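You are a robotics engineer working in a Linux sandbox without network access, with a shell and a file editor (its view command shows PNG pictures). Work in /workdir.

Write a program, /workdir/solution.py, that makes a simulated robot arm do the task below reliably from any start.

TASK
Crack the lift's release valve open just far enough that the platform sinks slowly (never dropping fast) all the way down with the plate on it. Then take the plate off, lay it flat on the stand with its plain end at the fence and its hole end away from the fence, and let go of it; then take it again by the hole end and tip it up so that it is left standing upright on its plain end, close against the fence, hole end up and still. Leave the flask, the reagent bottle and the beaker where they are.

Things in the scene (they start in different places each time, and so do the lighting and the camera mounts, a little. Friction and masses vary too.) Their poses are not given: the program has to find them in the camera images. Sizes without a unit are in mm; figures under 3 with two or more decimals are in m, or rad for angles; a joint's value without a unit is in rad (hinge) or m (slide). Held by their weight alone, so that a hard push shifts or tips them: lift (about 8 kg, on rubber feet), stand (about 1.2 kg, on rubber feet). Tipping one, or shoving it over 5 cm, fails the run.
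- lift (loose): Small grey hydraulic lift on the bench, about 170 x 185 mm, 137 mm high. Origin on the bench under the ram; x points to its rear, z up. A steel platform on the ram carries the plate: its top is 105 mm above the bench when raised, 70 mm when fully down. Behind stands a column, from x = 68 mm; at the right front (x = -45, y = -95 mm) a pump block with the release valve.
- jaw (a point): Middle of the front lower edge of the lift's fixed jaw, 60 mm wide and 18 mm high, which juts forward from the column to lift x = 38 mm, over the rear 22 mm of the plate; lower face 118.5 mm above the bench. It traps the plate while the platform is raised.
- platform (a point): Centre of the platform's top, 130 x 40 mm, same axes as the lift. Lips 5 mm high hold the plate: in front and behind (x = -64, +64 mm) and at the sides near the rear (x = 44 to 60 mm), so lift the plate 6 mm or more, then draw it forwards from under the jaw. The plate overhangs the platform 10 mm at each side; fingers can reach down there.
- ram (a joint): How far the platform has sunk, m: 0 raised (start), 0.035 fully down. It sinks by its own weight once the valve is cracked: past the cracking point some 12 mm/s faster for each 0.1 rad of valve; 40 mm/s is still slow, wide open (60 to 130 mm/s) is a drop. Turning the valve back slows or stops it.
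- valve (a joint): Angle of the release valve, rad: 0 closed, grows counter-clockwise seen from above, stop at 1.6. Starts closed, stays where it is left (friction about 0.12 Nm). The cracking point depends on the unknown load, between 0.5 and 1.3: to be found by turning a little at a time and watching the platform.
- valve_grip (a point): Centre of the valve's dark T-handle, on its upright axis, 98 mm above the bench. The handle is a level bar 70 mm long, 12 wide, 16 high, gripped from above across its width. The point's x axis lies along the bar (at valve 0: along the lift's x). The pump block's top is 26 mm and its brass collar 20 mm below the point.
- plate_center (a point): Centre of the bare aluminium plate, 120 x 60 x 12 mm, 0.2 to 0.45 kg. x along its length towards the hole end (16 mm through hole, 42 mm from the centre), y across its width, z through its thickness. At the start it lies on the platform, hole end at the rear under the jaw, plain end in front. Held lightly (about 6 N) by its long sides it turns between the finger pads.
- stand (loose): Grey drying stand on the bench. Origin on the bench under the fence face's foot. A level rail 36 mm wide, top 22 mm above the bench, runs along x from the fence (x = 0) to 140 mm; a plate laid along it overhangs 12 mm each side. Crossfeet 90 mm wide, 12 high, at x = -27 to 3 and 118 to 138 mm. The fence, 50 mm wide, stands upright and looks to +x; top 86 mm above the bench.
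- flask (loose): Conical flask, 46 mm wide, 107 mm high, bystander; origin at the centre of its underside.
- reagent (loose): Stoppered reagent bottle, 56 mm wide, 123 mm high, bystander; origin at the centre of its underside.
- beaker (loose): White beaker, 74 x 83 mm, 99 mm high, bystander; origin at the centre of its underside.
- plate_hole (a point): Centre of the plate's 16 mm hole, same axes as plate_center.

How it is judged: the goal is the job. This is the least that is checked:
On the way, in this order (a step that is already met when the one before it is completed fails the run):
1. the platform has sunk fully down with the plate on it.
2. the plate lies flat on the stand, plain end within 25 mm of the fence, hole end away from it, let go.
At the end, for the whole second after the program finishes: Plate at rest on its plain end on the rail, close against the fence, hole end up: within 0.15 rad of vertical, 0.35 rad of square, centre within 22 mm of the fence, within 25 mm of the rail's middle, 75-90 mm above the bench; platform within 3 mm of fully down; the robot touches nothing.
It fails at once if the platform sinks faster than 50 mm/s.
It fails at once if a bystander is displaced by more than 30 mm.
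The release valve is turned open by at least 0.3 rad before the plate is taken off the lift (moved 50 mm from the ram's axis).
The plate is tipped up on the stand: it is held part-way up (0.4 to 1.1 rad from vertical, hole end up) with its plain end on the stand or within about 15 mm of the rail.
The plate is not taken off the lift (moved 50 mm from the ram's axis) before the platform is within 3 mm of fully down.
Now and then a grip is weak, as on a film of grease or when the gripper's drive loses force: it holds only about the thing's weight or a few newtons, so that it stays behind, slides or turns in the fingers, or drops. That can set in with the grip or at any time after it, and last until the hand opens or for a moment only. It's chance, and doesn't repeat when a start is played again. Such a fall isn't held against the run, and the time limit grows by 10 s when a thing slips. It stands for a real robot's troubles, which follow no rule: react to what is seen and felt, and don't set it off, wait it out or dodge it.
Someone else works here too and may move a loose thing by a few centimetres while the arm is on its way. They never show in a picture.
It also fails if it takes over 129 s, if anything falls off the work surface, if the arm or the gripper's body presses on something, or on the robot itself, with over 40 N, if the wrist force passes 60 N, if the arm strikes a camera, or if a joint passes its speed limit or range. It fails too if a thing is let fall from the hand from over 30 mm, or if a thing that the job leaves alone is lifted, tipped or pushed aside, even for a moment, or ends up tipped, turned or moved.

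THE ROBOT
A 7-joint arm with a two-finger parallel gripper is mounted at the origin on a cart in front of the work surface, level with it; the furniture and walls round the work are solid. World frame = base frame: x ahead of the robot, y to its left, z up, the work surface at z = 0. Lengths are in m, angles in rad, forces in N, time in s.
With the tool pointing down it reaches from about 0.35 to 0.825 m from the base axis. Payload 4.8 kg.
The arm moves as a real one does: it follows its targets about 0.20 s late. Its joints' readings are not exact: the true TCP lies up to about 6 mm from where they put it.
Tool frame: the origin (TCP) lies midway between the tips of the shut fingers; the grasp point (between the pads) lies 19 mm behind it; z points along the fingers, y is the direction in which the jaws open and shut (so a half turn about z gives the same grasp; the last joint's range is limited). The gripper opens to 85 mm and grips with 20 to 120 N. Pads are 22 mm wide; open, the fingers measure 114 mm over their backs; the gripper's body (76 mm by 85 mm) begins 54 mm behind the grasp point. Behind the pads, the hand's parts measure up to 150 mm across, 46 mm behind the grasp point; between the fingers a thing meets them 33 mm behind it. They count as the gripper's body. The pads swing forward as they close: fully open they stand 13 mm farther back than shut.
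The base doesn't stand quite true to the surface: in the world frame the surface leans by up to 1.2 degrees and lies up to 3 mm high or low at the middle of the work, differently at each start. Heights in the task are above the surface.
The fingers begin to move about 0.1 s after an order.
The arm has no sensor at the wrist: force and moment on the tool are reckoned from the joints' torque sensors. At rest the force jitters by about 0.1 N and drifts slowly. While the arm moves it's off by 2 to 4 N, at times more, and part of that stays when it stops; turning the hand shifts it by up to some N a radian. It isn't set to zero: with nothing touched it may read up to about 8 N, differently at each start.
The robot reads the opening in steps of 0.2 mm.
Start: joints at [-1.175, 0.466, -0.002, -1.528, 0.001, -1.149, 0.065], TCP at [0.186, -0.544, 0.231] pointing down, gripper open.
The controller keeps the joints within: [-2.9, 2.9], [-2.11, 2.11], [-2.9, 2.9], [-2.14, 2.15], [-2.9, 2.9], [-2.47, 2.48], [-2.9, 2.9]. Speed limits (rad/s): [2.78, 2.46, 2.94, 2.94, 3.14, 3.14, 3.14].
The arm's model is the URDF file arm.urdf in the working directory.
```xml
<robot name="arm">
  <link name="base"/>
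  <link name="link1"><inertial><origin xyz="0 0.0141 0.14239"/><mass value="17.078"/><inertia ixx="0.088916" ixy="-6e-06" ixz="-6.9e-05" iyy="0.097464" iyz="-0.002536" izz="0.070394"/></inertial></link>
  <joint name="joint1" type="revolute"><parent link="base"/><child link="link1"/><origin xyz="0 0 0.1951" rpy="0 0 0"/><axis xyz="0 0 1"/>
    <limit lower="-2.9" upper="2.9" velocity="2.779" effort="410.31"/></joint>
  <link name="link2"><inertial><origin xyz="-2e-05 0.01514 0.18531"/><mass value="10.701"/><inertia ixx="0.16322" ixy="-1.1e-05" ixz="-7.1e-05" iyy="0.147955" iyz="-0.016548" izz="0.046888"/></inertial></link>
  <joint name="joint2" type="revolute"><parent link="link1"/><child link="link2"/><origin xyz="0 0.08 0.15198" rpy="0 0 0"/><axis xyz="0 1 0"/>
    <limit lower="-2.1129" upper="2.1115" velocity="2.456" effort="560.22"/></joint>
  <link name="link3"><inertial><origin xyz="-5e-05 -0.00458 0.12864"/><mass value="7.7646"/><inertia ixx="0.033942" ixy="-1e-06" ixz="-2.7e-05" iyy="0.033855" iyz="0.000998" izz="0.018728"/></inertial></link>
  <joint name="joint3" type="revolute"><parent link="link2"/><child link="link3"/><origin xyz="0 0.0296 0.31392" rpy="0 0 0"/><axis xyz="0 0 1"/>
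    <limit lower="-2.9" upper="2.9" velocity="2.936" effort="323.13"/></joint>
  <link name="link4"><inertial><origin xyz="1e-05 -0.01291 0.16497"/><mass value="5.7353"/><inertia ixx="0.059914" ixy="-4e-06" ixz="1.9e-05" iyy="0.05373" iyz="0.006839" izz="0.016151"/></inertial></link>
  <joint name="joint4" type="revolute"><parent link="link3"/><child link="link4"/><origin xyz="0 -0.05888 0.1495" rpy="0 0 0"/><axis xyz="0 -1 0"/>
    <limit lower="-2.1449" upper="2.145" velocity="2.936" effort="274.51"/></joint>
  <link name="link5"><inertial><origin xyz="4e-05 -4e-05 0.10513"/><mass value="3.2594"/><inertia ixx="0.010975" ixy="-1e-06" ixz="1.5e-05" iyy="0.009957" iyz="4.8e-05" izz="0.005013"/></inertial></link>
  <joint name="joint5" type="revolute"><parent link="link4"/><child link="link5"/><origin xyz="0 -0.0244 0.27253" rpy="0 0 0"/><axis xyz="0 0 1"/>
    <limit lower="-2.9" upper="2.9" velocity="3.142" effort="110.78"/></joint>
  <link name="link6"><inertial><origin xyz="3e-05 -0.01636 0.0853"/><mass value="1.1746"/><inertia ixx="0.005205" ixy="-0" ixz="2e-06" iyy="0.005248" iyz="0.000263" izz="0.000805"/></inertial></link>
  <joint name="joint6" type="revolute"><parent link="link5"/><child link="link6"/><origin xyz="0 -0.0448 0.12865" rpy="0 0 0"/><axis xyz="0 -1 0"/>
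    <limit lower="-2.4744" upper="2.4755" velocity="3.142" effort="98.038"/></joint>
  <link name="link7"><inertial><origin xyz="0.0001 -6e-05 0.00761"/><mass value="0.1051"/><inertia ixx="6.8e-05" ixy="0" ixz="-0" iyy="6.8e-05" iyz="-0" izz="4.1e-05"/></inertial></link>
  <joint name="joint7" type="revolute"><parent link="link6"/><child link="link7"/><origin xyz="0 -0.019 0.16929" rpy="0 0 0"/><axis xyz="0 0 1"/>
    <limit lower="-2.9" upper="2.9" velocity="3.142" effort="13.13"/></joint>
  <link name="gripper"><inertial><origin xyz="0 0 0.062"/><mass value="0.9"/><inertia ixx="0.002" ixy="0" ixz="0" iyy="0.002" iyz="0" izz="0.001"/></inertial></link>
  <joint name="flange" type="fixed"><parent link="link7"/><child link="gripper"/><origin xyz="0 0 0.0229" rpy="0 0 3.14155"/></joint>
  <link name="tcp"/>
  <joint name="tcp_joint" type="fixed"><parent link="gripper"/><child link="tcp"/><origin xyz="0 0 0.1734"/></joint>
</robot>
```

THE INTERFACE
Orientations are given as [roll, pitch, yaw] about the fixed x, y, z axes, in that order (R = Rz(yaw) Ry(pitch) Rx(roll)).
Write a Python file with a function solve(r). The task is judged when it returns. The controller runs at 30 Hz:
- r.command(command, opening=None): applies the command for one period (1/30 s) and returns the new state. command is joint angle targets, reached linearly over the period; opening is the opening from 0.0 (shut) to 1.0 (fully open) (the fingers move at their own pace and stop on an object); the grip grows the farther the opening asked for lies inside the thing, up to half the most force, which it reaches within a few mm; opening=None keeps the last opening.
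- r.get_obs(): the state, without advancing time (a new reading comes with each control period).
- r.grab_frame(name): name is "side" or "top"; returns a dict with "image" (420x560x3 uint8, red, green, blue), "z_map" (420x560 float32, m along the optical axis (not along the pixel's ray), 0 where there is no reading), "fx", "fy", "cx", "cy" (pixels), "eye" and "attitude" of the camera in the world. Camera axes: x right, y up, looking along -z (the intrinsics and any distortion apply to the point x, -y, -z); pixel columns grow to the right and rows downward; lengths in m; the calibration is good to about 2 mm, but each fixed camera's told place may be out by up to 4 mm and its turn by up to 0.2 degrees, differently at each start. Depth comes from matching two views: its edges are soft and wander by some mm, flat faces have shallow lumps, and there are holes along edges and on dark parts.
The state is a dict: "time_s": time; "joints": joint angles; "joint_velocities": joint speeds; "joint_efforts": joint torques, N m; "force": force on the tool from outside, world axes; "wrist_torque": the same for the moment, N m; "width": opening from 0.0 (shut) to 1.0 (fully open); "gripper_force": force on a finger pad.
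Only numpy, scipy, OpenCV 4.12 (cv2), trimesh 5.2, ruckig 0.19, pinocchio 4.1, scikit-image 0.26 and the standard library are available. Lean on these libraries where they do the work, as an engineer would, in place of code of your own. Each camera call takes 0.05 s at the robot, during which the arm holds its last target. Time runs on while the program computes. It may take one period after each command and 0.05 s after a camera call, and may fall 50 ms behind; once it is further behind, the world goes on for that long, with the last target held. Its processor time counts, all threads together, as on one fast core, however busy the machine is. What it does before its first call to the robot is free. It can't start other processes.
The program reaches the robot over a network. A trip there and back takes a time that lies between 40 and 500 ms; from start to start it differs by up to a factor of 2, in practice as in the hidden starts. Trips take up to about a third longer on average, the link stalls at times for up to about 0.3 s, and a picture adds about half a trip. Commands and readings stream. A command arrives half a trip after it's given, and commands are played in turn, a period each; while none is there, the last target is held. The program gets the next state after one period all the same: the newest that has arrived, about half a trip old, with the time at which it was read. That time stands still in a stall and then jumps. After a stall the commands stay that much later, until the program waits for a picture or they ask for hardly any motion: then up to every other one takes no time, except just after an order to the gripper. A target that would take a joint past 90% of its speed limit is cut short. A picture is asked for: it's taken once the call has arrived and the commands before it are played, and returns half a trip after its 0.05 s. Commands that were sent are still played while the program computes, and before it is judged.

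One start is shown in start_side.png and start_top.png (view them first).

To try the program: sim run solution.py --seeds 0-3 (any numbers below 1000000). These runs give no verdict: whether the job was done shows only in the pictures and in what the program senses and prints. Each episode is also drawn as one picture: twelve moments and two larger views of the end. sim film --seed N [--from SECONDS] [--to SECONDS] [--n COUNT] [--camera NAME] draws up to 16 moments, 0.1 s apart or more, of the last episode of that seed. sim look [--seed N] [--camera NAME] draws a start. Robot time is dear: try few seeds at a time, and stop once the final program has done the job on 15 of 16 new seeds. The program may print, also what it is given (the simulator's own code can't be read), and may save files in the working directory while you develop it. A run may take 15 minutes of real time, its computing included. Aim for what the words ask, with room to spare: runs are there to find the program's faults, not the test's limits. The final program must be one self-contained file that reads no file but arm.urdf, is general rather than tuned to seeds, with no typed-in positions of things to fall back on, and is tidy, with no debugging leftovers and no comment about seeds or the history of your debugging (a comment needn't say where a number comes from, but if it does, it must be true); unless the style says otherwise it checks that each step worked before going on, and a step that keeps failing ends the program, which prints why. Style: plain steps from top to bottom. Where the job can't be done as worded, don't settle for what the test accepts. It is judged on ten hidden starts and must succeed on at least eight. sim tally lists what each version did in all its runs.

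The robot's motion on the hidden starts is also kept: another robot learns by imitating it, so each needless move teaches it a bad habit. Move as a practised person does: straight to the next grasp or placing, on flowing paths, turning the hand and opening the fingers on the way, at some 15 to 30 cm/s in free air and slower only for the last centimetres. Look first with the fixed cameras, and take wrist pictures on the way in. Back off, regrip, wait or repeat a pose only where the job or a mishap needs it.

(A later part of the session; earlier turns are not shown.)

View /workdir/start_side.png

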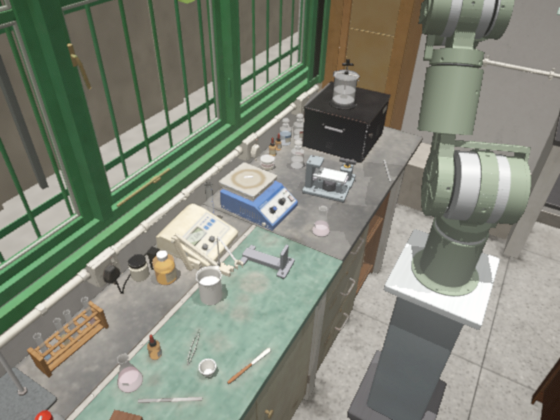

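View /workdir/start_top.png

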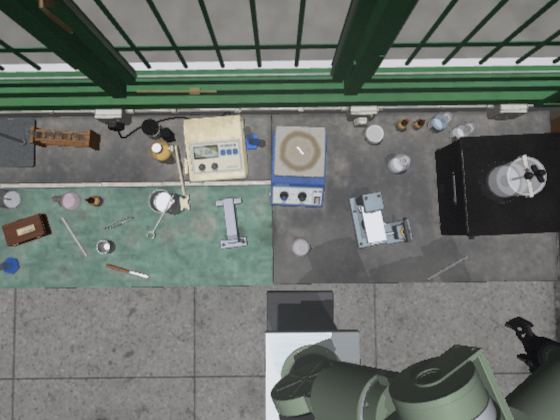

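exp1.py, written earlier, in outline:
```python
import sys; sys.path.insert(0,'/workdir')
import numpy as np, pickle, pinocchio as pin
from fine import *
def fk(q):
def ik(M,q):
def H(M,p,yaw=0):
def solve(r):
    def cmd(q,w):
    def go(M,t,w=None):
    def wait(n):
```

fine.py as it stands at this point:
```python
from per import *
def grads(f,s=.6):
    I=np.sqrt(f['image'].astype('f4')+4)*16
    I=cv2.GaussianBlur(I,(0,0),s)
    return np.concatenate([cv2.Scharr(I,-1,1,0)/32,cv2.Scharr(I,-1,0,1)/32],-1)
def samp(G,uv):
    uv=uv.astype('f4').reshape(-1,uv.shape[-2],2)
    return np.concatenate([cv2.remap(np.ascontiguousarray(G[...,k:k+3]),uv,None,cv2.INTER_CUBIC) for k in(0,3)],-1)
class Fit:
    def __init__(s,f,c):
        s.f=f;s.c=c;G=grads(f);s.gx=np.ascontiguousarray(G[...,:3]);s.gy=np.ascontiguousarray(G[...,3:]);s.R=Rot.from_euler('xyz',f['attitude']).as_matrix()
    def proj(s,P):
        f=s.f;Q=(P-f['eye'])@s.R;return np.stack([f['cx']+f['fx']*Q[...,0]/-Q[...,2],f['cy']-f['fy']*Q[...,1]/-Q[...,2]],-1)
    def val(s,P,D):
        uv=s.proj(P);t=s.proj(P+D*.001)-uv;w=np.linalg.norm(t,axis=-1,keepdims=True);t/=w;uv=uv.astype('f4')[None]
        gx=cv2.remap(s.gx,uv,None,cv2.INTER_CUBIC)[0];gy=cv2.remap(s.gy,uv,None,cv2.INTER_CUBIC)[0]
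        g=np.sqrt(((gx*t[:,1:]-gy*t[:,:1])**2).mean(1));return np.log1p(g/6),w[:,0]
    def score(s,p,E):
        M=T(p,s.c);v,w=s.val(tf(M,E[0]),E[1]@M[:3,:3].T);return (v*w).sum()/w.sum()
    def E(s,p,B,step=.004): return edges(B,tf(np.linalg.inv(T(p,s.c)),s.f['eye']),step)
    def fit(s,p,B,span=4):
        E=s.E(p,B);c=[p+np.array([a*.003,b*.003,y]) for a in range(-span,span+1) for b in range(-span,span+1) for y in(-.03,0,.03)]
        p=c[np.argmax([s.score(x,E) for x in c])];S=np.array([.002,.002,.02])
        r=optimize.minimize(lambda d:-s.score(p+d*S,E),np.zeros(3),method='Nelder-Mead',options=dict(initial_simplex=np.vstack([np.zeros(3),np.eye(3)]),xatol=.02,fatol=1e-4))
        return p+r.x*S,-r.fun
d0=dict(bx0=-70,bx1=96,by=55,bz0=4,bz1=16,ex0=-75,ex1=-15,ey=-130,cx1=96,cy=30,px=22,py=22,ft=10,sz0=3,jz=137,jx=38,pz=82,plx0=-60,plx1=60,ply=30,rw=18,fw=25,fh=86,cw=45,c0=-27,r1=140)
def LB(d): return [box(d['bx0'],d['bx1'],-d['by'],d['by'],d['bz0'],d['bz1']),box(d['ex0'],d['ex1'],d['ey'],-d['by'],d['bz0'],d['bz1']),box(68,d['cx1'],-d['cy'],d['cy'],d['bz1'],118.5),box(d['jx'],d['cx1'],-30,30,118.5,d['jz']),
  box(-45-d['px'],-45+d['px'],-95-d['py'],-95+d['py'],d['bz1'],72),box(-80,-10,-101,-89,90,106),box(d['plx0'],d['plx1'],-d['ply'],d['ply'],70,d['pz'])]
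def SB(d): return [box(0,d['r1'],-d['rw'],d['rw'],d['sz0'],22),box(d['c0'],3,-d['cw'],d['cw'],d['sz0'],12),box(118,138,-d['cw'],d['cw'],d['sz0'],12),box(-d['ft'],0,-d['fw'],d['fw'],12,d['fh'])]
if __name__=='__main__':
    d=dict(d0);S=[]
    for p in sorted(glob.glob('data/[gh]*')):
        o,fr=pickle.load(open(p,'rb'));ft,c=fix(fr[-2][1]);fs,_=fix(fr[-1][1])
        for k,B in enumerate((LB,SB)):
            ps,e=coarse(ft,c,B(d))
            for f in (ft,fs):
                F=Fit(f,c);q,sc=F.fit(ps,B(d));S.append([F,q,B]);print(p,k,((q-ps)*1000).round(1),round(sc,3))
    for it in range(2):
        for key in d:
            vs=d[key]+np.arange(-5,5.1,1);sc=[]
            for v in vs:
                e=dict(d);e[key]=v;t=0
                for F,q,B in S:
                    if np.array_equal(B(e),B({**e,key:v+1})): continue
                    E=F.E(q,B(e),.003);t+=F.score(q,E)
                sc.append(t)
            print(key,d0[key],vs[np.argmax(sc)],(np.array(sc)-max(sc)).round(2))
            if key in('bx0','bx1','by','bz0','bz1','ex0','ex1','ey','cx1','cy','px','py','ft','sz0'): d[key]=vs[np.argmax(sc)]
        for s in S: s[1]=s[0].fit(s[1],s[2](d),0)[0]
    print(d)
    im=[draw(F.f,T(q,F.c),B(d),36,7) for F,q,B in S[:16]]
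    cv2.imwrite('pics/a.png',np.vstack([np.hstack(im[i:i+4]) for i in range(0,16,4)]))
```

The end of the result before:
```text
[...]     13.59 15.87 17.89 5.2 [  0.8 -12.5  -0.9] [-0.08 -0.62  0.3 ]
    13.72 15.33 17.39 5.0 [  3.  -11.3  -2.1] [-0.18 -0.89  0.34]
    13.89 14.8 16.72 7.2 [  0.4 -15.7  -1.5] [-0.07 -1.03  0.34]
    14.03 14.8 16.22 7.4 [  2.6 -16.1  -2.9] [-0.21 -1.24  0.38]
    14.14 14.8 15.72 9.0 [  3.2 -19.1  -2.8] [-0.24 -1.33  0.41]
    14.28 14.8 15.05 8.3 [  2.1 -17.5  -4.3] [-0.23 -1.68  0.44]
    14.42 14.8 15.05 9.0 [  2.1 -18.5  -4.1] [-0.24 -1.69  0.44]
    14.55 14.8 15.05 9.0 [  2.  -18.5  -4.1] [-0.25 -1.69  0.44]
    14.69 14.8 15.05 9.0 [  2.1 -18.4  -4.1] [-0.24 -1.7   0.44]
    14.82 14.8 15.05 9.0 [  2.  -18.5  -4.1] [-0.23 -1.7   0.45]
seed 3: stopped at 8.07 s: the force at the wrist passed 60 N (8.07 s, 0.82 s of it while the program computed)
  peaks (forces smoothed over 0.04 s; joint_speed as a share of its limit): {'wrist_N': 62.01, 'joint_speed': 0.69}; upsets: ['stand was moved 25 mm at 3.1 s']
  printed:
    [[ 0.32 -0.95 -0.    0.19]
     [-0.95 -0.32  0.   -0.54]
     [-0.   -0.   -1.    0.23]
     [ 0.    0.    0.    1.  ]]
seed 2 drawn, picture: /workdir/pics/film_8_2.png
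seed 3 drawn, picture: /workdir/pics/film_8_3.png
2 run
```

```bash
cd /workdir; sim film --seed 3 --from 6.5 --to 8.1 --n 4 --camera side; cat > v5.py <<'E'
from exp1 import *
fr,log,L,S,c=pickle.load(open(glob.glob('data/e1*')[0],'rb'))
cols=[]
for a,b,o in fr[1:]:
    M=fk(o['joints']);print(o['joints'].round(2));col=[]
    for f in(a,b):
        uv=proj(f,M[:3,3]+[0,0,.04]).round().astype(int);im=np.ascontiguousarray(f['image'][uv[1]-45:uv[1]+45,uv[0]-40:uv[0]+40,::-1])
        im=cv2.resize((np.sqrt(im/255)*255).astype('u1'),None,fx=5,fy=5,interpolation=cv2.INTER_CUBIC)
        p=(proj(f,M[:3,3])-uv+[40,45]+.5)*5;cv2.circle(im,tuple(p.astype(int)),3,(0,0,255),-1);col.append(im)
    P=cloud(b)[uv[1]-45:uv[1]+45,uv[0]-40:uv[0]+40,2];cc=cv2.applyColorMap((np.clip(P/.35,0,1)*255).astype('u1'),cv2.COLORMAP_TURBO);cc[P>1]=0;col.append(cv2.resize(cc,None,fx=5,fy=5,interpolation=0))
    cols.append(np.vstack(col))
cv2.imwrite('pics/a.png',np.hstack(cols))
E
python v5.py
```

View /workdir/pics/a.png

View /workdir/pics/film_8_3.png

```text
picture: /workdir/pics/part_2_3.png
[-0.54  0.48 -0.   -1.81  0.02 -0.86  2.74]
[-0.35  0.51  0.   -1.83  0.02 -0.8   2.9 ]
[ 0.56  0.69 -0.   -1.61  0.01 -0.83  2.9 ]
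[ 0.5   0.76 -0.   -1.48  0.01 -0.88  2.9 ]
[ 0.61  0.55  0.   -1.68  0.01 -0.9   2.9 ]
```

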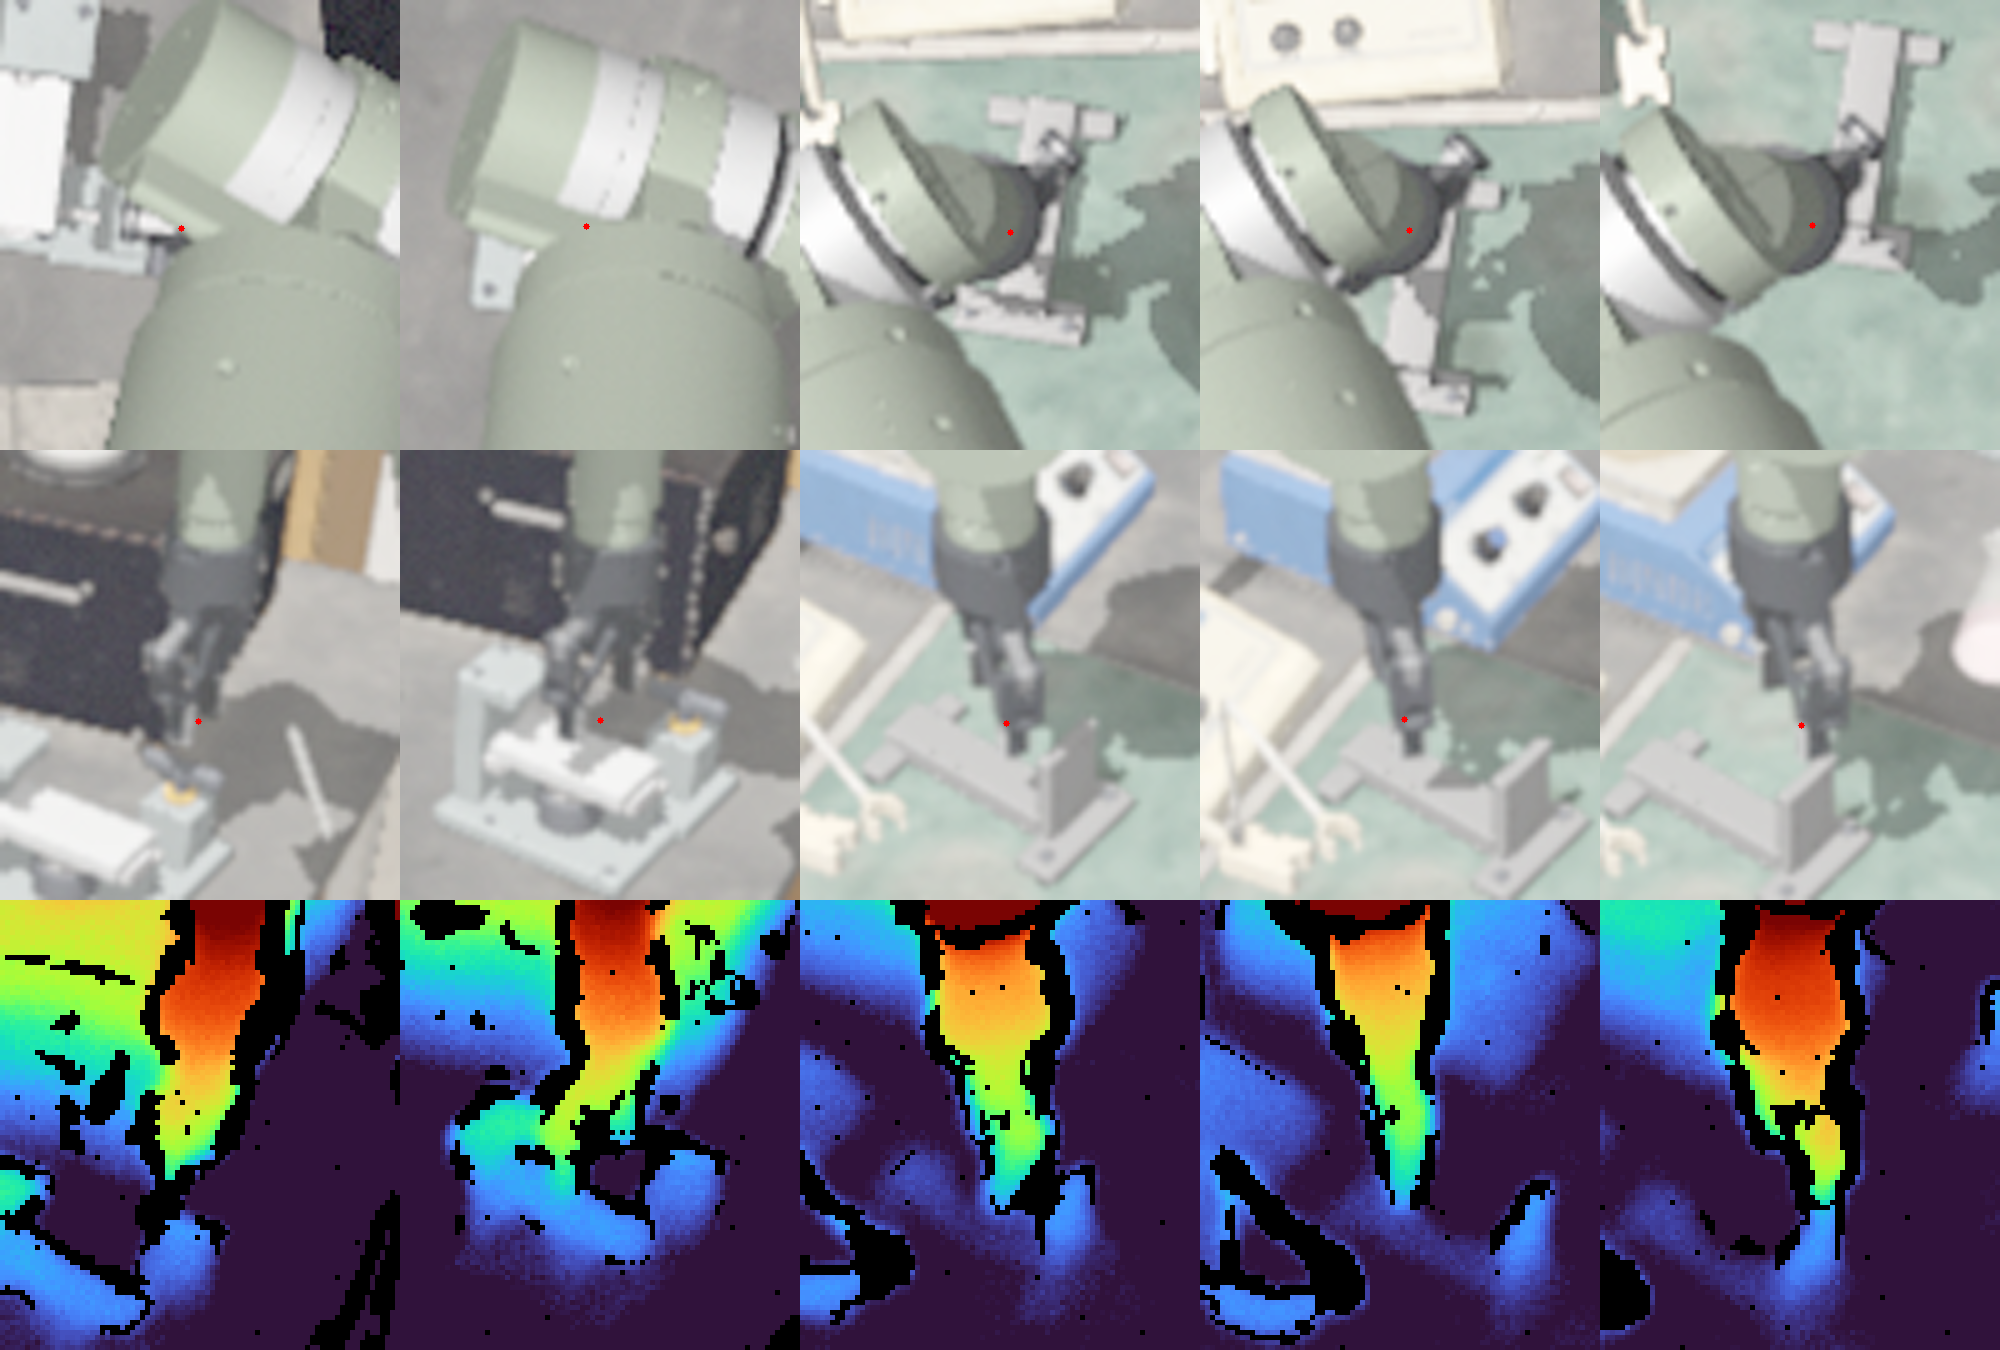

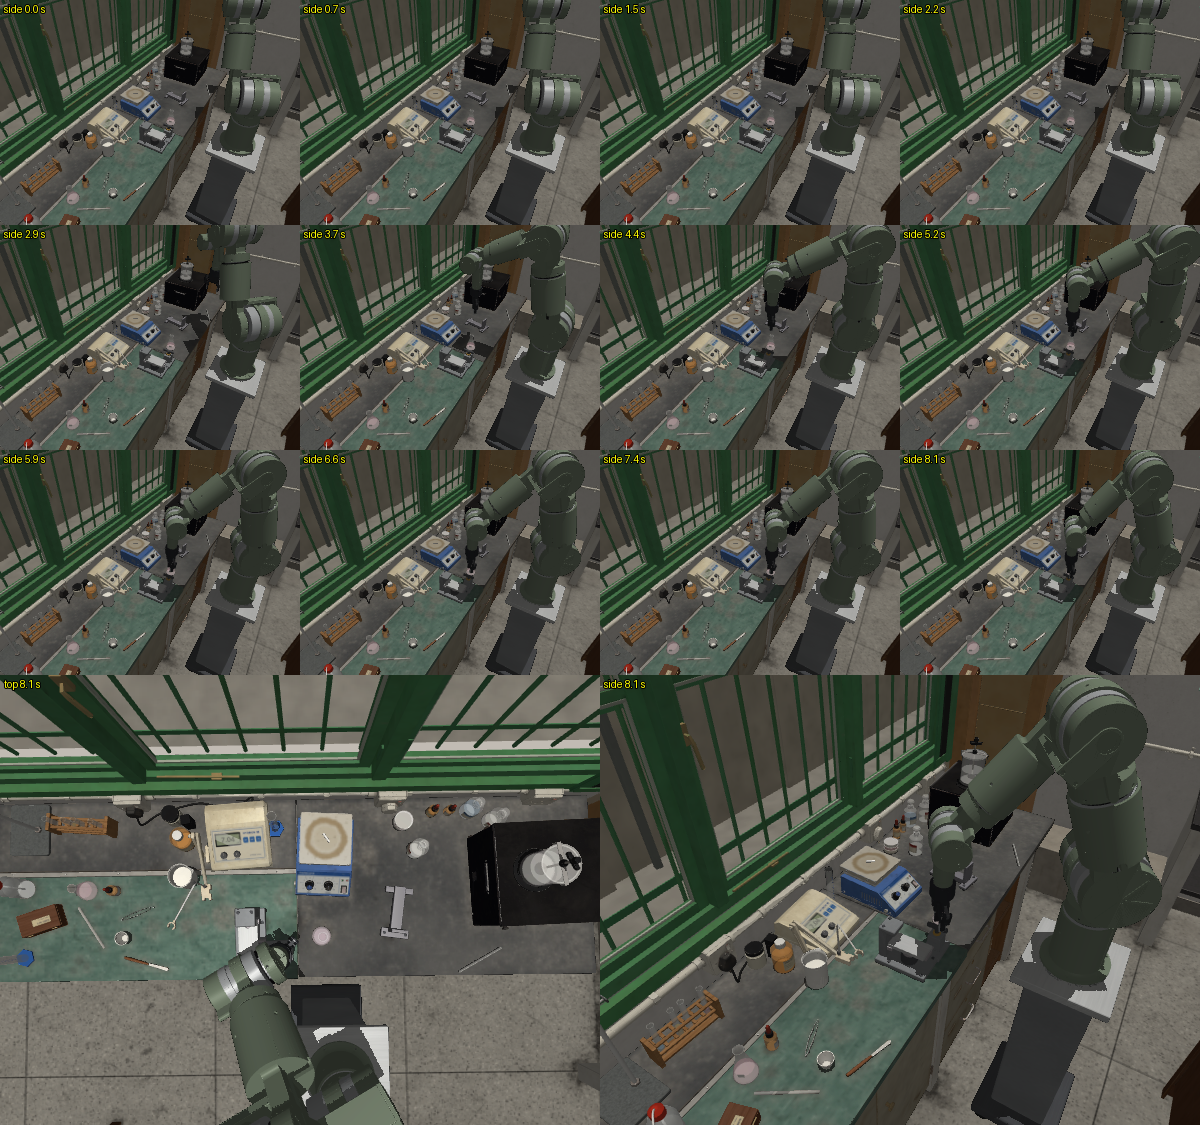

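```bash
cd /workdir; cat > solution.py <<'E'
"""Lower the lift, carry its plate to the drying stand and tip the plate upright there."""
import itertools

import cv2
import numpy as np
import pinocchio as pin
import ruckig
from scipy import ndimage
from scipy.spatial.transform import Rotation, Slerp

MM = 0.001
PERIOD = 1 / 30
FULL_OPENING = 85 * MM
inv = np.linalg.inv


class Failure(Exception):
    """A step of the job could not be done."""


def poses(rows):
    """Turn rows of (x, y, z, roll, pitch, yaw) into 4x4 poses."""
    out = np.tile(np.eye(4), (len(rows), 1, 1))
    out[:, :3, :3] = Rotation.from_euler("xyz", rows[:, 3:]).as_matrix()
    out[:, :3, 3] = rows[:, :3]
    return out


def at(x=0.0, y=0.0, z=0.0, roll=0.0, pitch=0.0, yaw=0.0):
    return poses(np.array([[x, y, z, roll, pitch, yaw]], float))[0]


def coordinates(pose):
    return np.r_[pose[:3, 3], Rotation.from_matrix(pose[:3, :3]).as_euler("xyz")]


def apply(pose, points):
    return points @ pose[:3, :3].T + pose[:3, 3]


def boxes(*rows):
    """A shape made of boxes, each given as (x0, x1, y0, y1, z0, z1) in mm."""
    return np.array(rows, float).reshape(-1, 3, 2).transpose(0, 2, 1) * MM


# ---------------------------------------------------------------- shapes

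LIFT = boxes((-70, 96, -50, 50, 2, 12), (-76, -12, -130, -50, 2, 12),      # base
             (68, 95, -30, 30, 12, 118.5), (38, 95, -30, 30, 118.5, 137),  # column, jaw
             (-67, -23, -118, -72, 12, 72))                                # pump block
HANDLE = boxes((-80, -10, -101, -89, 90, 106))
STAND = boxes((0, 140, -18, 18, 2, 22), (-10, 0, -25, 25, 12, 86),         # rail, fence
              (-27, 3, -45, 45, 2, 12), (118, 138, -45, 45, 2, 12))        # crossfeet
PLATE = boxes((-60, 60, -30, 30, -6, 6))
VALVE = at(-45 * MM, -95 * MM, 98 * MM)
PLATE_DOWN = at(z=76 * MM)              # the plate on the lowered platform, in the lift's frame
RAIL_TOP = 22 * MM
HALF_LENGTH, HALF_THICKNESS = 60 * MM, 6 * MM
PLATE_WIDTH, HANDLE_WIDTH = 60 * MM, 12 * MM
DOWN = at(roll=np.pi)                   # the hand pointing down, its jaws along y


def hand_shape(opening):
    """Rough outline of the hand in the tool frame: what it may hide from a camera."""
    half = opening / MM / 2
    return boxes((-14, 14, half, half + 17, -48, -2), (-14, 14, -half - 17, -half, -48, -2),
                 (-20, 20, -half - 35, half + 35, -100, -48), (-40, 40, -43, 43, -350, -100))


# ---------------------------------------------------------------- seeing

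def unobstructed(points, eye, shape):
    """Which points can be seen from the eye past the shape (all in the shape's frame)."""
    rays = points - eye
    reach = (shape[:, :, None] - eye) / np.where(abs(rays) < 1e-9, 1e-9, rays)
    enter, leave = reach.min(1).max(-1), reach.max(1).min(-1)
    return ~((enter <= leave) & (enter < 0.9995)).any(0)


def sample_shape(shape, spacing=4 * MM):
    """Points on a shape's edges, the edges' directions, and points inside its faces."""
    edges, directions, faces = [], [], []
    for box, axis in itertools.product(shape, range(3)):
        def spread(k, gap, inset=0.0):
            size = box[1, k] - box[0, k] - 2 * inset
            count = max(int(size / gap), 1)
            return box[0, k] + inset + (np.arange(count) + 0.5) / count * size
        line = list(itertools.product(*[spread(k, spacing) if k == axis else box[:, k] for k in range(3)]))
        edges += line
        directions += [np.eye(3)[axis]] * len(line)
        faces += itertools.product(*[box[:, k] if k == axis else spread(k, 3 * spacing, spacing) for k in range(3)])
    edges = np.array(edges)
    owners = ((edges >= shape[:, :1] - 1e-6) & (edges <= shape[:, 1:] + 1e-6)).all(-1).sum(0)
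    return edges[owners == 1], np.array(directions)[owners == 1], np.array(faces)


class View:
    """One picture, its depth scaled so that the bench lies at z = 0 in the middle of the work."""
    MIDDLE = np.array([0.55, 0.0])

    def __init__(self, frame):
        self.eye = np.asarray(frame["eye"])
        self.axes = Rotation.from_euler("xyz", frame["attitude"]).as_matrix() * [1, -1, -1]
        self.focal, self.centre = np.array([frame["fx"], frame["fy"]]), np.array([frame["cx"], frame["cy"]])
        self.image, self.depth = frame["image"].astype(np.float32), frame["z_map"]
        self.slope, offset = self.fit_bench()
        self.depth = self.depth * np.float32(self.eye[2] / (self.eye[2] - offset))
        self.gradients = [cv2.Scharr(self.image, -1, *order, scale=1 / 32) for order in ((1, 0), (0, 1))]

    def cloud(self, stride=1):
        """World point of each pixel; a pixel without depth lands on the eye."""
        rows, columns = np.mgrid[:self.depth.shape[0]:stride, :self.depth.shape[1]:stride]
        rays = np.dstack([(np.dstack([columns, rows]) - self.centre) / self.focal, np.ones(rows.shape)])
        return rays * self.depth[::stride, ::stride, None] @ self.axes.T + self.eye

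    def fit_bench(self):
        points = self.cloud(2).reshape(-1, 3)
        points[:, :2] -= self.MIDDLE
        points = points[(abs(points) < [0.23, 0.6, 0.04]).all(1)]
        design, keep = np.c_[points[:, :2], np.ones(len(points))], slice(None)
        for _ in range(8):
            plane = np.linalg.lstsq(design[keep], points[keep, 2], rcond=None)[0]
            misfit = points[:, 2] - design @ plane
            keep = abs(misfit) < 2 * misfit[keep].std() + MM
        return plane[:2], plane[2]

    def bench(self):
        """A frame lying in the bench top."""
        return at(z=-self.slope @ self.MIDDLE, roll=self.slope[1], pitch=-self.slope[0])

    def project(self, candidates, points):
        """Pixels and depths of the points under each candidate pose."""
        turn = (self.axes.T @ candidates[:, :3, :3]).astype(np.float32)
        shift = ((candidates[:, :3, 3] - self.eye) @ self.axes).astype(np.float32)
        seen = turn @ points.T.astype(np.float32) + shift[..., None]
        u, v = (seen[:, k] / seen[:, 2] * np.float32(self.focal[k]) + np.float32(self.centre[k]) for k in (0, 1))
        return u, v, seen[:, 2]

    def edge_score(self, candidates, edges, directions, interpolation):
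        """How strongly the picture changes across the edges."""
        u, v, _ = self.project(candidates, edges)
        du, dv, _ = self.project(candidates, edges + directions * MM)
        du, dv = du - u, dv - v
        length = np.sqrt(du * du + dv * dv) + 1e-6
        gx, gy = (cv2.remap(g, u, v, interpolation) for g in self.gradients)
        across = gx * dv[..., None] - gy * du[..., None]
        contrast = np.sqrt(np.einsum("ijk,ijk->ij", across, across) / 3) / length
        return (np.log1p(contrast / 6) * length).sum(1) / length.sum(1)

    def depth_score(self, candidates, faces):
        """From 0 to 1, how well the depth agrees with the faces; hidden points say little."""
        u, v, expected = self.project(candidates, faces)
        misfit = cv2.remap(self.depth, u, v, cv2.INTER_NEAREST) - expected
        return np.maximum(np.exp(-(misfit / (12 * MM)) ** 2), 0.3 * (misfit < 0)).mean(1)

    def locate(self, shape, guess, behind=(), **spans):
        """Fit a shape to the picture, searching round the guess within the spans (x, ..., yaw).

        behind lists the (shape, pose) of things that may hide it. Returns the pose and its depth score.
        """
        def visible(points, pose):
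            return np.all([unobstructed(apply(inv(where) @ pose, points), apply(inv(where), self.eye), thing)
                           for thing, where in [(shape, pose), *behind]], 0)

        def scorer(pose, stride, interpolation):
            shown = np.flatnonzero(visible(edges, pose))[::stride]
            facing = faces[visible(faces, pose)][::stride]
            if min(len(shown), len(facing)) < 3:
                raise Failure("a thing I need to see is hidden from the camera")

            def score(rows):
                candidates = guess @ poses(rows)
                depth = self.depth_score(candidates, facing)
                return self.edge_score(candidates, edges[shown], directions[shown], interpolation) + depth / 2, depth
            return score

        edges, directions, faces = sample_shape(shape)
        span = np.array([spans.get(name, 0) for name in ("x", "y", "z", "roll", "pitch", "yaw")])
        step = np.array([4 * MM] * 3 + [0.06] * 3) * (span > 0)
        grid = np.array(list(itertools.product(
            *[np.linspace(-s, s, 2 * round(s / d) + 1) if s else [0] for s, d in zip(span, step)])))
        rough = scorer(guess, 3, cv2.INTER_LINEAR)
        scores = np.concatenate([rough(rows)[0] for rows in np.array_split(grid, len(grid) // 500 + 1)])
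        starts = grid[np.argsort(-scores)[:4]]
        fine = scorer(guess @ at(*starts[0]), 1, cv2.INTER_CUBIC)
        around = np.array(list(itertools.product(*[(0, -d, d) if d else [0] for d in step])))
        results = []
        for best in starts:
            for scale in (0.5, 0.25, 0.25, 0.12, 0.06):
                score, depth = fine(best + around * scale)
                best = best + around[score.argmax()] * scale
            results.append((score.max(), best, depth[score.argmax()]))
        _, best, depth = max(results, key=lambda result: result[0])
        return guess @ at(*best), depth


def find_on_bench(top, shape):
    """Rough pose of a shape, by matching its heights to those seen from above."""
    cell, corner, size, half = 6 * MM, np.array([0.2, -0.65]), (120, 216), 28
    points = apply(inv(top.bench()), top.cloud().reshape(-1, 3))
    cells = np.round((points[:, :2] - corner) / cell).astype(int)
    keep = ((cells >= 0) & (cells < size)).all(1) & (abs(points[:, 2] - 0.14) < 0.16)
    flat = np.ravel_multi_index(cells[keep].T, size)
    count, total = (np.bincount(flat, w, np.prod(size)).reshape(size) for w in (None, points[keep, 2]))
    nearest = ndimage.distance_transform_edt(count == 0, return_distances=False, return_indices=True)
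    heights = (total / np.maximum(count, 1))[tuple(nearest)]

    def soften(h):
        return np.sqrt(np.clip(h, 0, 0.16) + 0.005).astype(np.float32)

    heights, middle = soften(heights), (shape.min((0, 1)) + shape.max((0, 1)))[:2] / 2
    offsets, matches = np.mgrid[-half:half + 1, -half:half + 1].transpose(1, 2, 0) * cell, []
    for yaw in np.arange(-0.9, 0.91, 0.1):
        turn = at(yaw=yaw)[:2, :2]
        local = offsets @ turn + middle
        template = np.max([((local >= b[0, :2]) & (local <= b[1, :2])).all(-1) * b[1, 2] for b in shape], 0)
        mask = cv2.dilate((template > 0).astype(np.float32), np.ones((7, 7)))
        misfit = cv2.matchTemplate(heights, soften(cv2.GaussianBlur(template, (0, 0), 0.7)), cv2.TM_SQDIFF, mask=mask)
        where = np.array(np.unravel_index(misfit.argmin(), misfit.shape))
        matches.append((misfit.min() / mask.sum(), *(corner + (where + half) * cell - turn @ middle), yaw))
    _, x, y, yaw = min(matches)
    return top.bench() @ at(x, y, yaw=yaw)


class Fixture:
    """The lift or the stand: where the side camera sees it, and where that is for the arm."""

    def __init__(self, name, shape, top, side, load=None):
        self.name, self.shape = name, shape
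        rough = find_on_bench(top, shape if load is None else np.vstack([shape, load]))
        from_top, _ = top.locate(shape, rough, x=12 * MM, y=12 * MM, yaw=0.12)
        self.seen = from_top
        self.update(side)
        self.offset = 0.7 * (from_top - self.seen)[:3, 3]
        print(name, 'top-side', coordinates(inv(self.seen) @ from_top).round(4))

    def update(self, side, behind=()):
        old = self.seen
        self.seen, score = side.locate(self.shape, self.seen, behind, x=48 * MM, y=48 * MM, yaw=0.18)
        print(self.name, 'update', coordinates(inv(old) @ self.seen).round(4), score)
        if score < 0.35:
            raise Failure(f"cannot find the {self.name}")

    @property
    def pose(self):
        return at(*self.offset) @ self.seen


# ---------------------------------------------------------------- moving

class Arm:
    """The robot, commanded by tool poses and by openings in metres."""

    def __init__(self, r):
        self.r, self.model = r, pin.buildModelFromUrdf("arm.urdf")
        self.data, self.tcp = self.model.createData(), self.model.getFrameId("tcp")
        self.state = r.get_obs()
        self.joints, self.opening = np.array(self.state["joints"]), FULL_OPENING
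        self.target = self.forward(self.joints)

    def forward(self, joints):
        pin.framesForwardKinematics(self.model, self.data, joints)
        return self.data.oMf[self.tcp].homogeneous.copy()

    def inverse(self, pose):
        """Joints for a pose, near the present ones, with the elbow kept upright."""
        joints = self.joints.copy()
        for _ in range(20):
            now = self.forward(joints)
            error = np.r_[(pose - now)[:3, 3], pin.log3(pose[:3, :3] @ now[:3, :3].T), -joints[2]]
            if abs(error).max() < 1e-5:
                if (joints > self.model.lowerPositionLimit + 0.02).all() and \
                        (joints < self.model.upperPositionLimit - 0.02).all():
                    return joints
                break
            jacobian = pin.computeFrameJacobian(self.model, self.data, joints, self.tcp, pin.LOCAL_WORLD_ALIGNED)
            joints += np.linalg.lstsq(np.vstack([jacobian, np.eye(7)[2]]), error, rcond=1e-4)[0]
        raise Failure(f"the arm cannot reach {pose[:3, 3].round(3)}")

    pose = property(lambda self: self.forward(np.array(self.state["joints"])))
    force = property(lambda self: np.array(self.state["force"]))
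    width = property(lambda self: self.state["width"] * FULL_OPENING)
    grip = property(lambda self: self.state["gripper_force"])

    def step(self, pose=None, opening=None):
        if pose is not None:
            self.joints, self.target = self.inverse(pose), pose
        if opening is not None:
            self.opening = float(np.clip(opening, 0, FULL_OPENING))
        self.state = self.r.command(self.joints, self.opening / FULL_OPENING)

    def hold(self, seconds, opening=None):
        for _ in range(round(seconds / PERIOD)):
            self.step(opening=opening)

    def settle(self):
        """Wait until the readings show that the arm has come to rest."""
        for _ in range(45):
            self.step()
            near = np.linalg.norm((self.pose - self.target)[:3, 3]) < 2 * MM
            if near and abs(np.array(self.state["joint_velocities"])).max() < 0.012:
                return

    def look(self):
        """A side picture taken at rest, and the hand as a thing that hides others in it."""
        self.hold(0.2)
        view = View(self.r.grab_frame("side"))
        self.state = self.r.get_obs()
        return view, (hand_shape(self.width), self.pose)

    def move(self, *waypoints, speed=0.28, opening=None, blend=0.04, until=None):
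        """Flow through the waypoints with rounded corners. Returns True if until() ended it early."""
        corners = np.array([self.target, *waypoints])
        turns = Rotation.from_matrix(corners[:, :3, :3])
        legs = np.maximum(np.linalg.norm(np.diff(corners[:, :3, 3], axis=0), axis=1),
                          0.16 * (turns[:-1].inv() * turns[1:]).magnitude()) + 1e-6
        knots, first_opening = np.r_[0, np.cumsum(legs)], self.opening
        slerp = Slerp(knots, turns)
        for s in timing(knots[-1], speed, 0.6, 4.0):
            radius = min(blend, s, knots[-1] - s)
            window = np.clip(s + radius * np.linspace(-1, 1, 31), 0, knots[-1])
            pose = at(*[np.interp(window, knots, corners[:, k, 3]).mean() for k in range(3)])
            pose[:3, :3] = slerp(window).mean().as_matrix()
            self.step(pose, None if opening is None else np.interp(s, [0, 0.7 * knots[-1]], [first_opening, opening]))
            if until and until():
                return True
        return False


def timing(distance, speed, acceleration, jerk):
    """Progress at each control period of a smooth rest-to-rest motion."""
    wish, motion = ruckig.InputParameter(1), ruckig.Trajectory(1)
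    wish.current_position, wish.target_position = [0.0], [distance]
    wish.max_velocity, wish.max_acceleration, wish.max_jerk = [speed], [acceleration], [jerk]
    ruckig.Ruckig(1).calculate(wish, motion)
    times = np.linspace(0, motion.duration, int(motion.duration / PERIOD) + 2)[1:]
    return [motion.at_time(t)[0][0] for t in times]


def above(pose, height):
    return at(z=height) @ pose


# ---------------------------------------------------------------- gripping

FINGER_STIFFNESS = 20 / MM


def close_centred(arm, size, squeeze):
    """Close on a thing that cannot give way, sliding the hand towards its middle by feel."""
    arm.settle()
    rest, start, slide, goal = arm.force, arm.target, 0.0, 0.0
    across = start[:3, 1]
    for _ in range(150):
        push = (arm.force - rest) @ across
        if abs(push) > 3 and arm.grip > 0.5:
            slack = np.sign(push) * max(arm.width - size, 0) / 2
            goal = (arm.pose - start)[:3, 3] @ across + slack + push / FINGER_STIFFNESS
        slide += np.clip(0.3 * (goal - slide), -0.7 * MM, 0.7 * MM)
        rate = 0.05 if arm.opening > size + 12 * MM else 0.014
        arm.step(at(*across * slide) @ start, max(arm.opening - rate * PERIOD, size - squeeze))
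        if arm.grip > 8 and arm.width < size + MM and abs(goal - slide) < 0.3 * MM:
            arm.step(opening=size - squeeze)
            print('closed', slide, arm.width, arm.grip, push)
            return True
    return False


def solve(r):
    arm = Arm(r)
    top, side = View(r.grab_frame("top")), View(r.grab_frame("side"))
    lift = Fixture("lift", np.vstack([LIFT, HANDLE]), top, side, PLATE + [0, 0, 90 * MM])
    stand = Fixture("stand", STAND, top, side)

    # valve
    hold = at(z=-11 * MM) @ DOWN
    hover = above(lift.pose @ VALVE @ hold, 45 * MM)
    via = above(hover, 0.09)
    mid = (arm.target[:3, 3] + via[:3, 3]) / 2
    mid[:2] *= max(1, 0.45 / np.linalg.norm(mid[:2]))
    half = at(*mid) @ at(yaw=(coordinates(arm.target)[5] + coordinates(via)[5]) / 2) @ DOWN
    arm.move(half, via, hover, opening=40 * MM, blend=0.07)
    view, hand = arm.look()
    lift.update(view, [hand])
    plate, score = view.locate(PLATE, lift.seen @ at(z=93 * MM), [hand, (LIFT, lift.seen)], z=20 * MM)
    print('plate', coordinates(inv(lift.seen) @ plate).round(4), score)
    grip = lift.pose @ VALVE @ hold
    arm.move(above(grip, 35 * MM), grip, speed=0.12, blend=0.015)
    close_centred(arm, HANDLE_WIDTH, 2 * MM)
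    arm.hold(0.2)
    rest, start = arm.force, arm.target
    normal, moment, centre = np.eye(3) * 0.05, np.zeros(3), np.zeros(3)
    for angle in timing(1.3, 0.6, 1.5, 8.0) + [1.3] * 10:
        across = arm.pose[:3, 1]
        normal += np.outer(across, across)
        moment += across * (across @ ((arm.pose - start)[:3, 3] + (arm.force - rest) / FINGER_STIFFNESS))
        estimate = np.linalg.solve(normal, moment)
        centre += np.clip(0.25 * (estimate - centre), -0.5 * MM, 0.5 * MM)
        arm.step(at(*centre) @ start @ at(yaw=-angle))
    felt = (arm.target - grip)[:3, 3] * [1, 1, 0]
    print('felt', felt, centre, arm.width, arm.grip)
    lift.offset += felt
    stand.offset += felt
    lift.shape = LIFT
    arm.hold(0.3, 36 * MM)

    # plate
    in_hand = at(-8 * MM, 0, -18 * MM) @ DOWN
    hover = above(lift.pose @ PLATE_DOWN @ in_hand, 60 * MM)
    arm.move(above(arm.target, 45 * MM), above(hover, 15 * MM), hover, opening=78 * MM, blend=0.015)
    view, hand = arm.look()
    lift.update(view, [hand])
    plate, score = view.locate(PLATE, lift.seen @ PLATE_DOWN, [hand, (LIFT, lift.seen)], x=4 * MM, z=8 * MM)
    print('plate', coordinates(inv(lift.seen) @ plate).round(4), score)
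    grip = lift.pose @ PLATE_DOWN @ in_hand
    arm.move(above(grip, 35 * MM), grip, speed=0.12, blend=0.015)
    close_centred(arm, PLATE_WIDTH, 6 * MM)
    arm.hold(0.2)
    grip = arm.target
    out = lift.pose[:3, 0] * -38 * MM
    gap = 15 * MM
    laid = at(gap + HALF_LENGTH, 0, RAIL_TOP + HALF_THICKNESS)
    hover = above(stand.pose @ laid @ in_hand, 0.085)
    arm.move(above(grip, 18 * MM), above(at(*out) @ grip, 22 * MM), above(at(*out) @ grip, 0.1), above(hover, 0.06), hover, blend=0.012)
    view, hand = arm.look()
    carried = at(*-stand.offset) @ arm.pose @ inv(in_hand)
    stand.update(view, [hand, (PLATE, carried)])
    plate, score = view.locate(PLATE, carried, [hand], x=12 * MM, z=12 * MM, pitch=0.3)
    print('carried', coordinates(inv(carried) @ plate).round(4), score)
    place = stand.pose @ laid @ in_hand
    arm.move(above(place, 70 * MM), above(place, 7 * MM), speed=0.15, blend=0.015)
    arm.settle()
    rest = arm.force
    arm.move(above(place, -7 * MM), speed=0.005, until=lambda: arm.force[2] - rest[2] > 5)
    arm.step(arm.pose)
    print('touch', (arm.target - place)[2, 3])
    placed = arm.target @ inv(in_hand)
    while arm.opening < 62 * MM:
        arm.step(opening=arm.opening + 0.1 * MM)
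    arm.hold(0.3, 78 * MM)

    # tip up
    lever = 44 * MM
    grip = placed @ at(lever, 0, -15 * MM) @ DOWN
    arm.move(above(arm.target, 10 * MM), above(grip, 30 * MM), blend=0.015)
    view, hand = arm.look()
    stand.update(view, [hand, (PLATE, stand.seen @ laid)])
    plate, score = view.locate(PLATE, stand.seen @ laid, [hand, (STAND, stand.seen)], x=12 * MM, y=12 * MM, yaw=0.12)
    print('laid', coordinates(inv(stand.seen) @ plate).round(4), score)
    arm.move(grip, speed=0.08, opening=68 * MM)
    while arm.grip < 1:
        arm.step(opening=max(arm.opening - 0.2 * MM, 59.5 * MM))
    def regulate():
        return arm.opening + np.clip(arm.grip - 6, -6, 6) * 0.002 * MM
    for _ in range(40):
        arm.step(opening=regulate())
    edge = placed @ at(-HALF_LENGTH, 0, -HALF_THICKNESS)
    pivot = at(HALF_LENGTH + lever, 0, HALF_THICKNESS)
    for angle in timing(np.pi / 2, 0.6, 1.0, 4.0):
        arm.step(edge @ at(pitch=-angle) @ pivot @ at(pitch=angle) @ at(z=-15 * MM) @ DOWN, regulate())
    view, hand = arm.look()
    upright = stand.seen @ at(gap - HALF_THICKNESS, 0, RAIL_TOP + HALF_LENGTH, pitch=-np.pi / 2)
    plate, score = view.locate(PLATE, upright, [hand, (STAND, stand.seen)], x=8 * MM, y=8 * MM, z=20 * MM, pitch=0.3)
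    print('upright', coordinates(inv(upright) @ plate).round(4), score)
    while arm.opening < 64 * MM:
        arm.step(opening=arm.opening + 0.2 * MM)
    arm.hold(0.3, 78 * MM)
    arm.move(above(arm.target, 0.07))
    view, hand = arm.look()
    plate, score = view.locate(PLATE, upright, [hand, (STAND, stand.seen)], y=8 * MM, z=20 * MM, pitch=0.3)
    print('final', coordinates(inv(upright) @ plate).round(4), score)
E
cat > dev.py <<'E'
import sys, pickle, traceback, numpy as np
sys.path.insert(0,'/workdir')
import solution
class Rec:
    def __init__(s,r): s.r=r; s.log=[]; s.fr=[]
    def get_obs(s): return s.r.get_obs()
    def command(s,q,opening=None):
        o=s.r.command(q,opening); s.log.append((np.array(q),opening,o)); return o
    def grab_frame(s,n):
        f=s.r.grab_frame(n); s.fr.append((n,f,s.r.get_obs(),len(s.log))); return f
def solve(r):
    R=Rec(r)
    solution.print=lambda *a: print('%.1f'%(R.log[-1][2]['time_s'] if R.log else 0),*a)
    try: solution.solve(R)
    finally:
        p='data/r_%.4f.pkl'%R.fr[0][1]['eye'][0]; pickle.dump((R.log,R.fr),open(p,'wb')); print(p)
E
cat > t1.py <<'E'
import pickle,glob,time,numpy as np
from solution import *
np.set_printoptions(suppress=True)
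for p in sorted(glob.glob('data/[gh]*')):
    o,fr=pickle.load(open(p,'rb'));t=time.process_time()
    top,side=View(fr[0][1]),View(fr[1][1]);t1=time.process_time()
    lift = Fixture("lift", np.vstack([LIFT, HANDLE]), top, side, PLATE + [0, 0, 90 * MM]);stand = Fixture("stand", STAND, top, side)
    t2=time.process_time()
    for k in (1,3):
        plate, score = View(fr[k][1]).locate(PLATE, lift.seen @ at(z=93 * MM), [(LIFT, lift.seen)], z=20 * MM);print(coordinates(inv(lift.seen)@plate)[2],score)
    print(p,t1-t,t2-t1)
E
OMP_NUM_THREADS=1 python t1.py; python - <<'E'
from exp1 import *
fr,log,L,S,c=pickle.load(open(glob.glob('data/e1*')[0],'rb'))
for q,w,o in log:
    if 24.5<o['time_s']<24.9: print(o['time_s'],(fk(o['joints'])-S)[:3,3])
E
```

```text
lift update [ 0.001   0.0095  0.     -0.      0.      0.0078] 0.5001191845643713
lift top-side [-0.0011 -0.0095  0.     -0.      0.     -0.0078]
stand update [-0.0038  0.0105  0.      0.      0.      0.0114] 0.7117356747337807
stand top-side [ 0.0036 -0.0105  0.     -0.      0.     -0.0114]
0.07228 0.5345976890486536
0.07248 0.6370052831076389
data/g0_951.pkl 0.060252734999999946 1.4712002110000002
lift update [ 0.0012 -0.0008  0.      0.      0.     -0.0186] 0.5376626112089979
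lift top-side [-0.0013  0.0007  0.      0.      0.      0.0186]
stand update [ 0.0002  0.005   0.      0.      0.     -0.0114] 0.5827185488625342
stand top-side [-0.0002 -0.005   0.      0.      0.      0.0114]
0.08147999999999998 0.7224075718887378
0.077 0.6565986697250211
data/g1_952.pkl 0.07344719200000016 1.452076327
lift update [-0.0007 -0.0048  0.     -0.      0.      0.0108] 0.5222106887838656
lift top-side [ 0.0008  0.0048  0.      0.      0.     -0.0108]
stand update [ 0.003  -0.0048  0.      0.      0.      0.0072] 0.5734521133996487
stand top-side [-0.003   0.0048 -0.      0.      0.     -0.0072]
0.07823999999999999 0.5265805251305735
0.07823999999999999 0.49529628188314534
data/g2_949.pkl 0.04799059700000008 1.307344735
lift update [-0.0072  0.0035 -0.      0.      0.      0.0192] 0.45250425035292197
lift top-side [ 0.0072 -0.0036  0.      0.      0.     -0.0192]
stand update [-0.0095  0.0075 -0.      0.      0.     -0.    ] 0.588563483290145
stand top-side [ 0.0095 -0.0075  0.      0.      0.     -0.    ]
0.07100000000000002 0.5761618205161446
0.07152000000000001 0.6522572489433864
data/g3_953.pkl 0.039119769000000026 1.2878688740000008
lift update [ 0.002  -0.0008 -0.      0.      0.     -0.015 ] 0.5706113380545494
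lift top-side [-0.002   0.0007  0.      0.      0.      0.015 ]
stand update [0.0002 0.0025 0.     0.     0.     0.0072] 0.667664178345358
stand top-side [-0.0003 -0.0025  0.      0.      0.     -0.0072]
0.07452 0.749470631000908
0.07699999999999999 0.7456646679665492
data/h_0.4554.pkl 0.041840880000000524 1.2707673089999991
lift update [0.0065 0.0025 0.     0.     0.     0.0264] 0.5734164915696662
lift top-side [-0.0065 -0.0023 -0.      0.      0.     -0.0264]
stand update [ 0.0028 -0.0018  0.      0.      0.      0.    ] 0.6687372737519096
stand top-side [-0.0028  0.0018  0.      0.      0.      0.    ]
0.07675999999999998 0.5234406726571437
0.07351999999999999 0.492238218937751
data/h_0.5020.pkl 0.046982619000001336 1.317521718
24.5083 [ 0.06669879 -0.01502243  0.20228686]
24.5417 [ 0.06673817 -0.01433098  0.19769045]
24.5833 [ 0.06629561 -0.01383273  0.1910111 ]
24.6167 [ 0.06576654 -0.01361433  0.18513908]
24.65 [ 0.06522841 -0.01344437  0.17900491]
24.6667 [ 0.06501026 -0.013341    0.17590665]
24.7 [ 0.06473711 -0.01308958  0.16968352]
24.7333 [ 0.06467205 -0.01274056  0.16347185]
24.7917 [ 0.06479539 -0.01207941  0.15260002]
24.825 [ 0.06486401 -0.01174239  0.14640503]
24.8583 [ 0.06484705 -0.01147455  0.14022284]
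24.8833 [ 0.06478965 -0.01133263  0.13563234]
```

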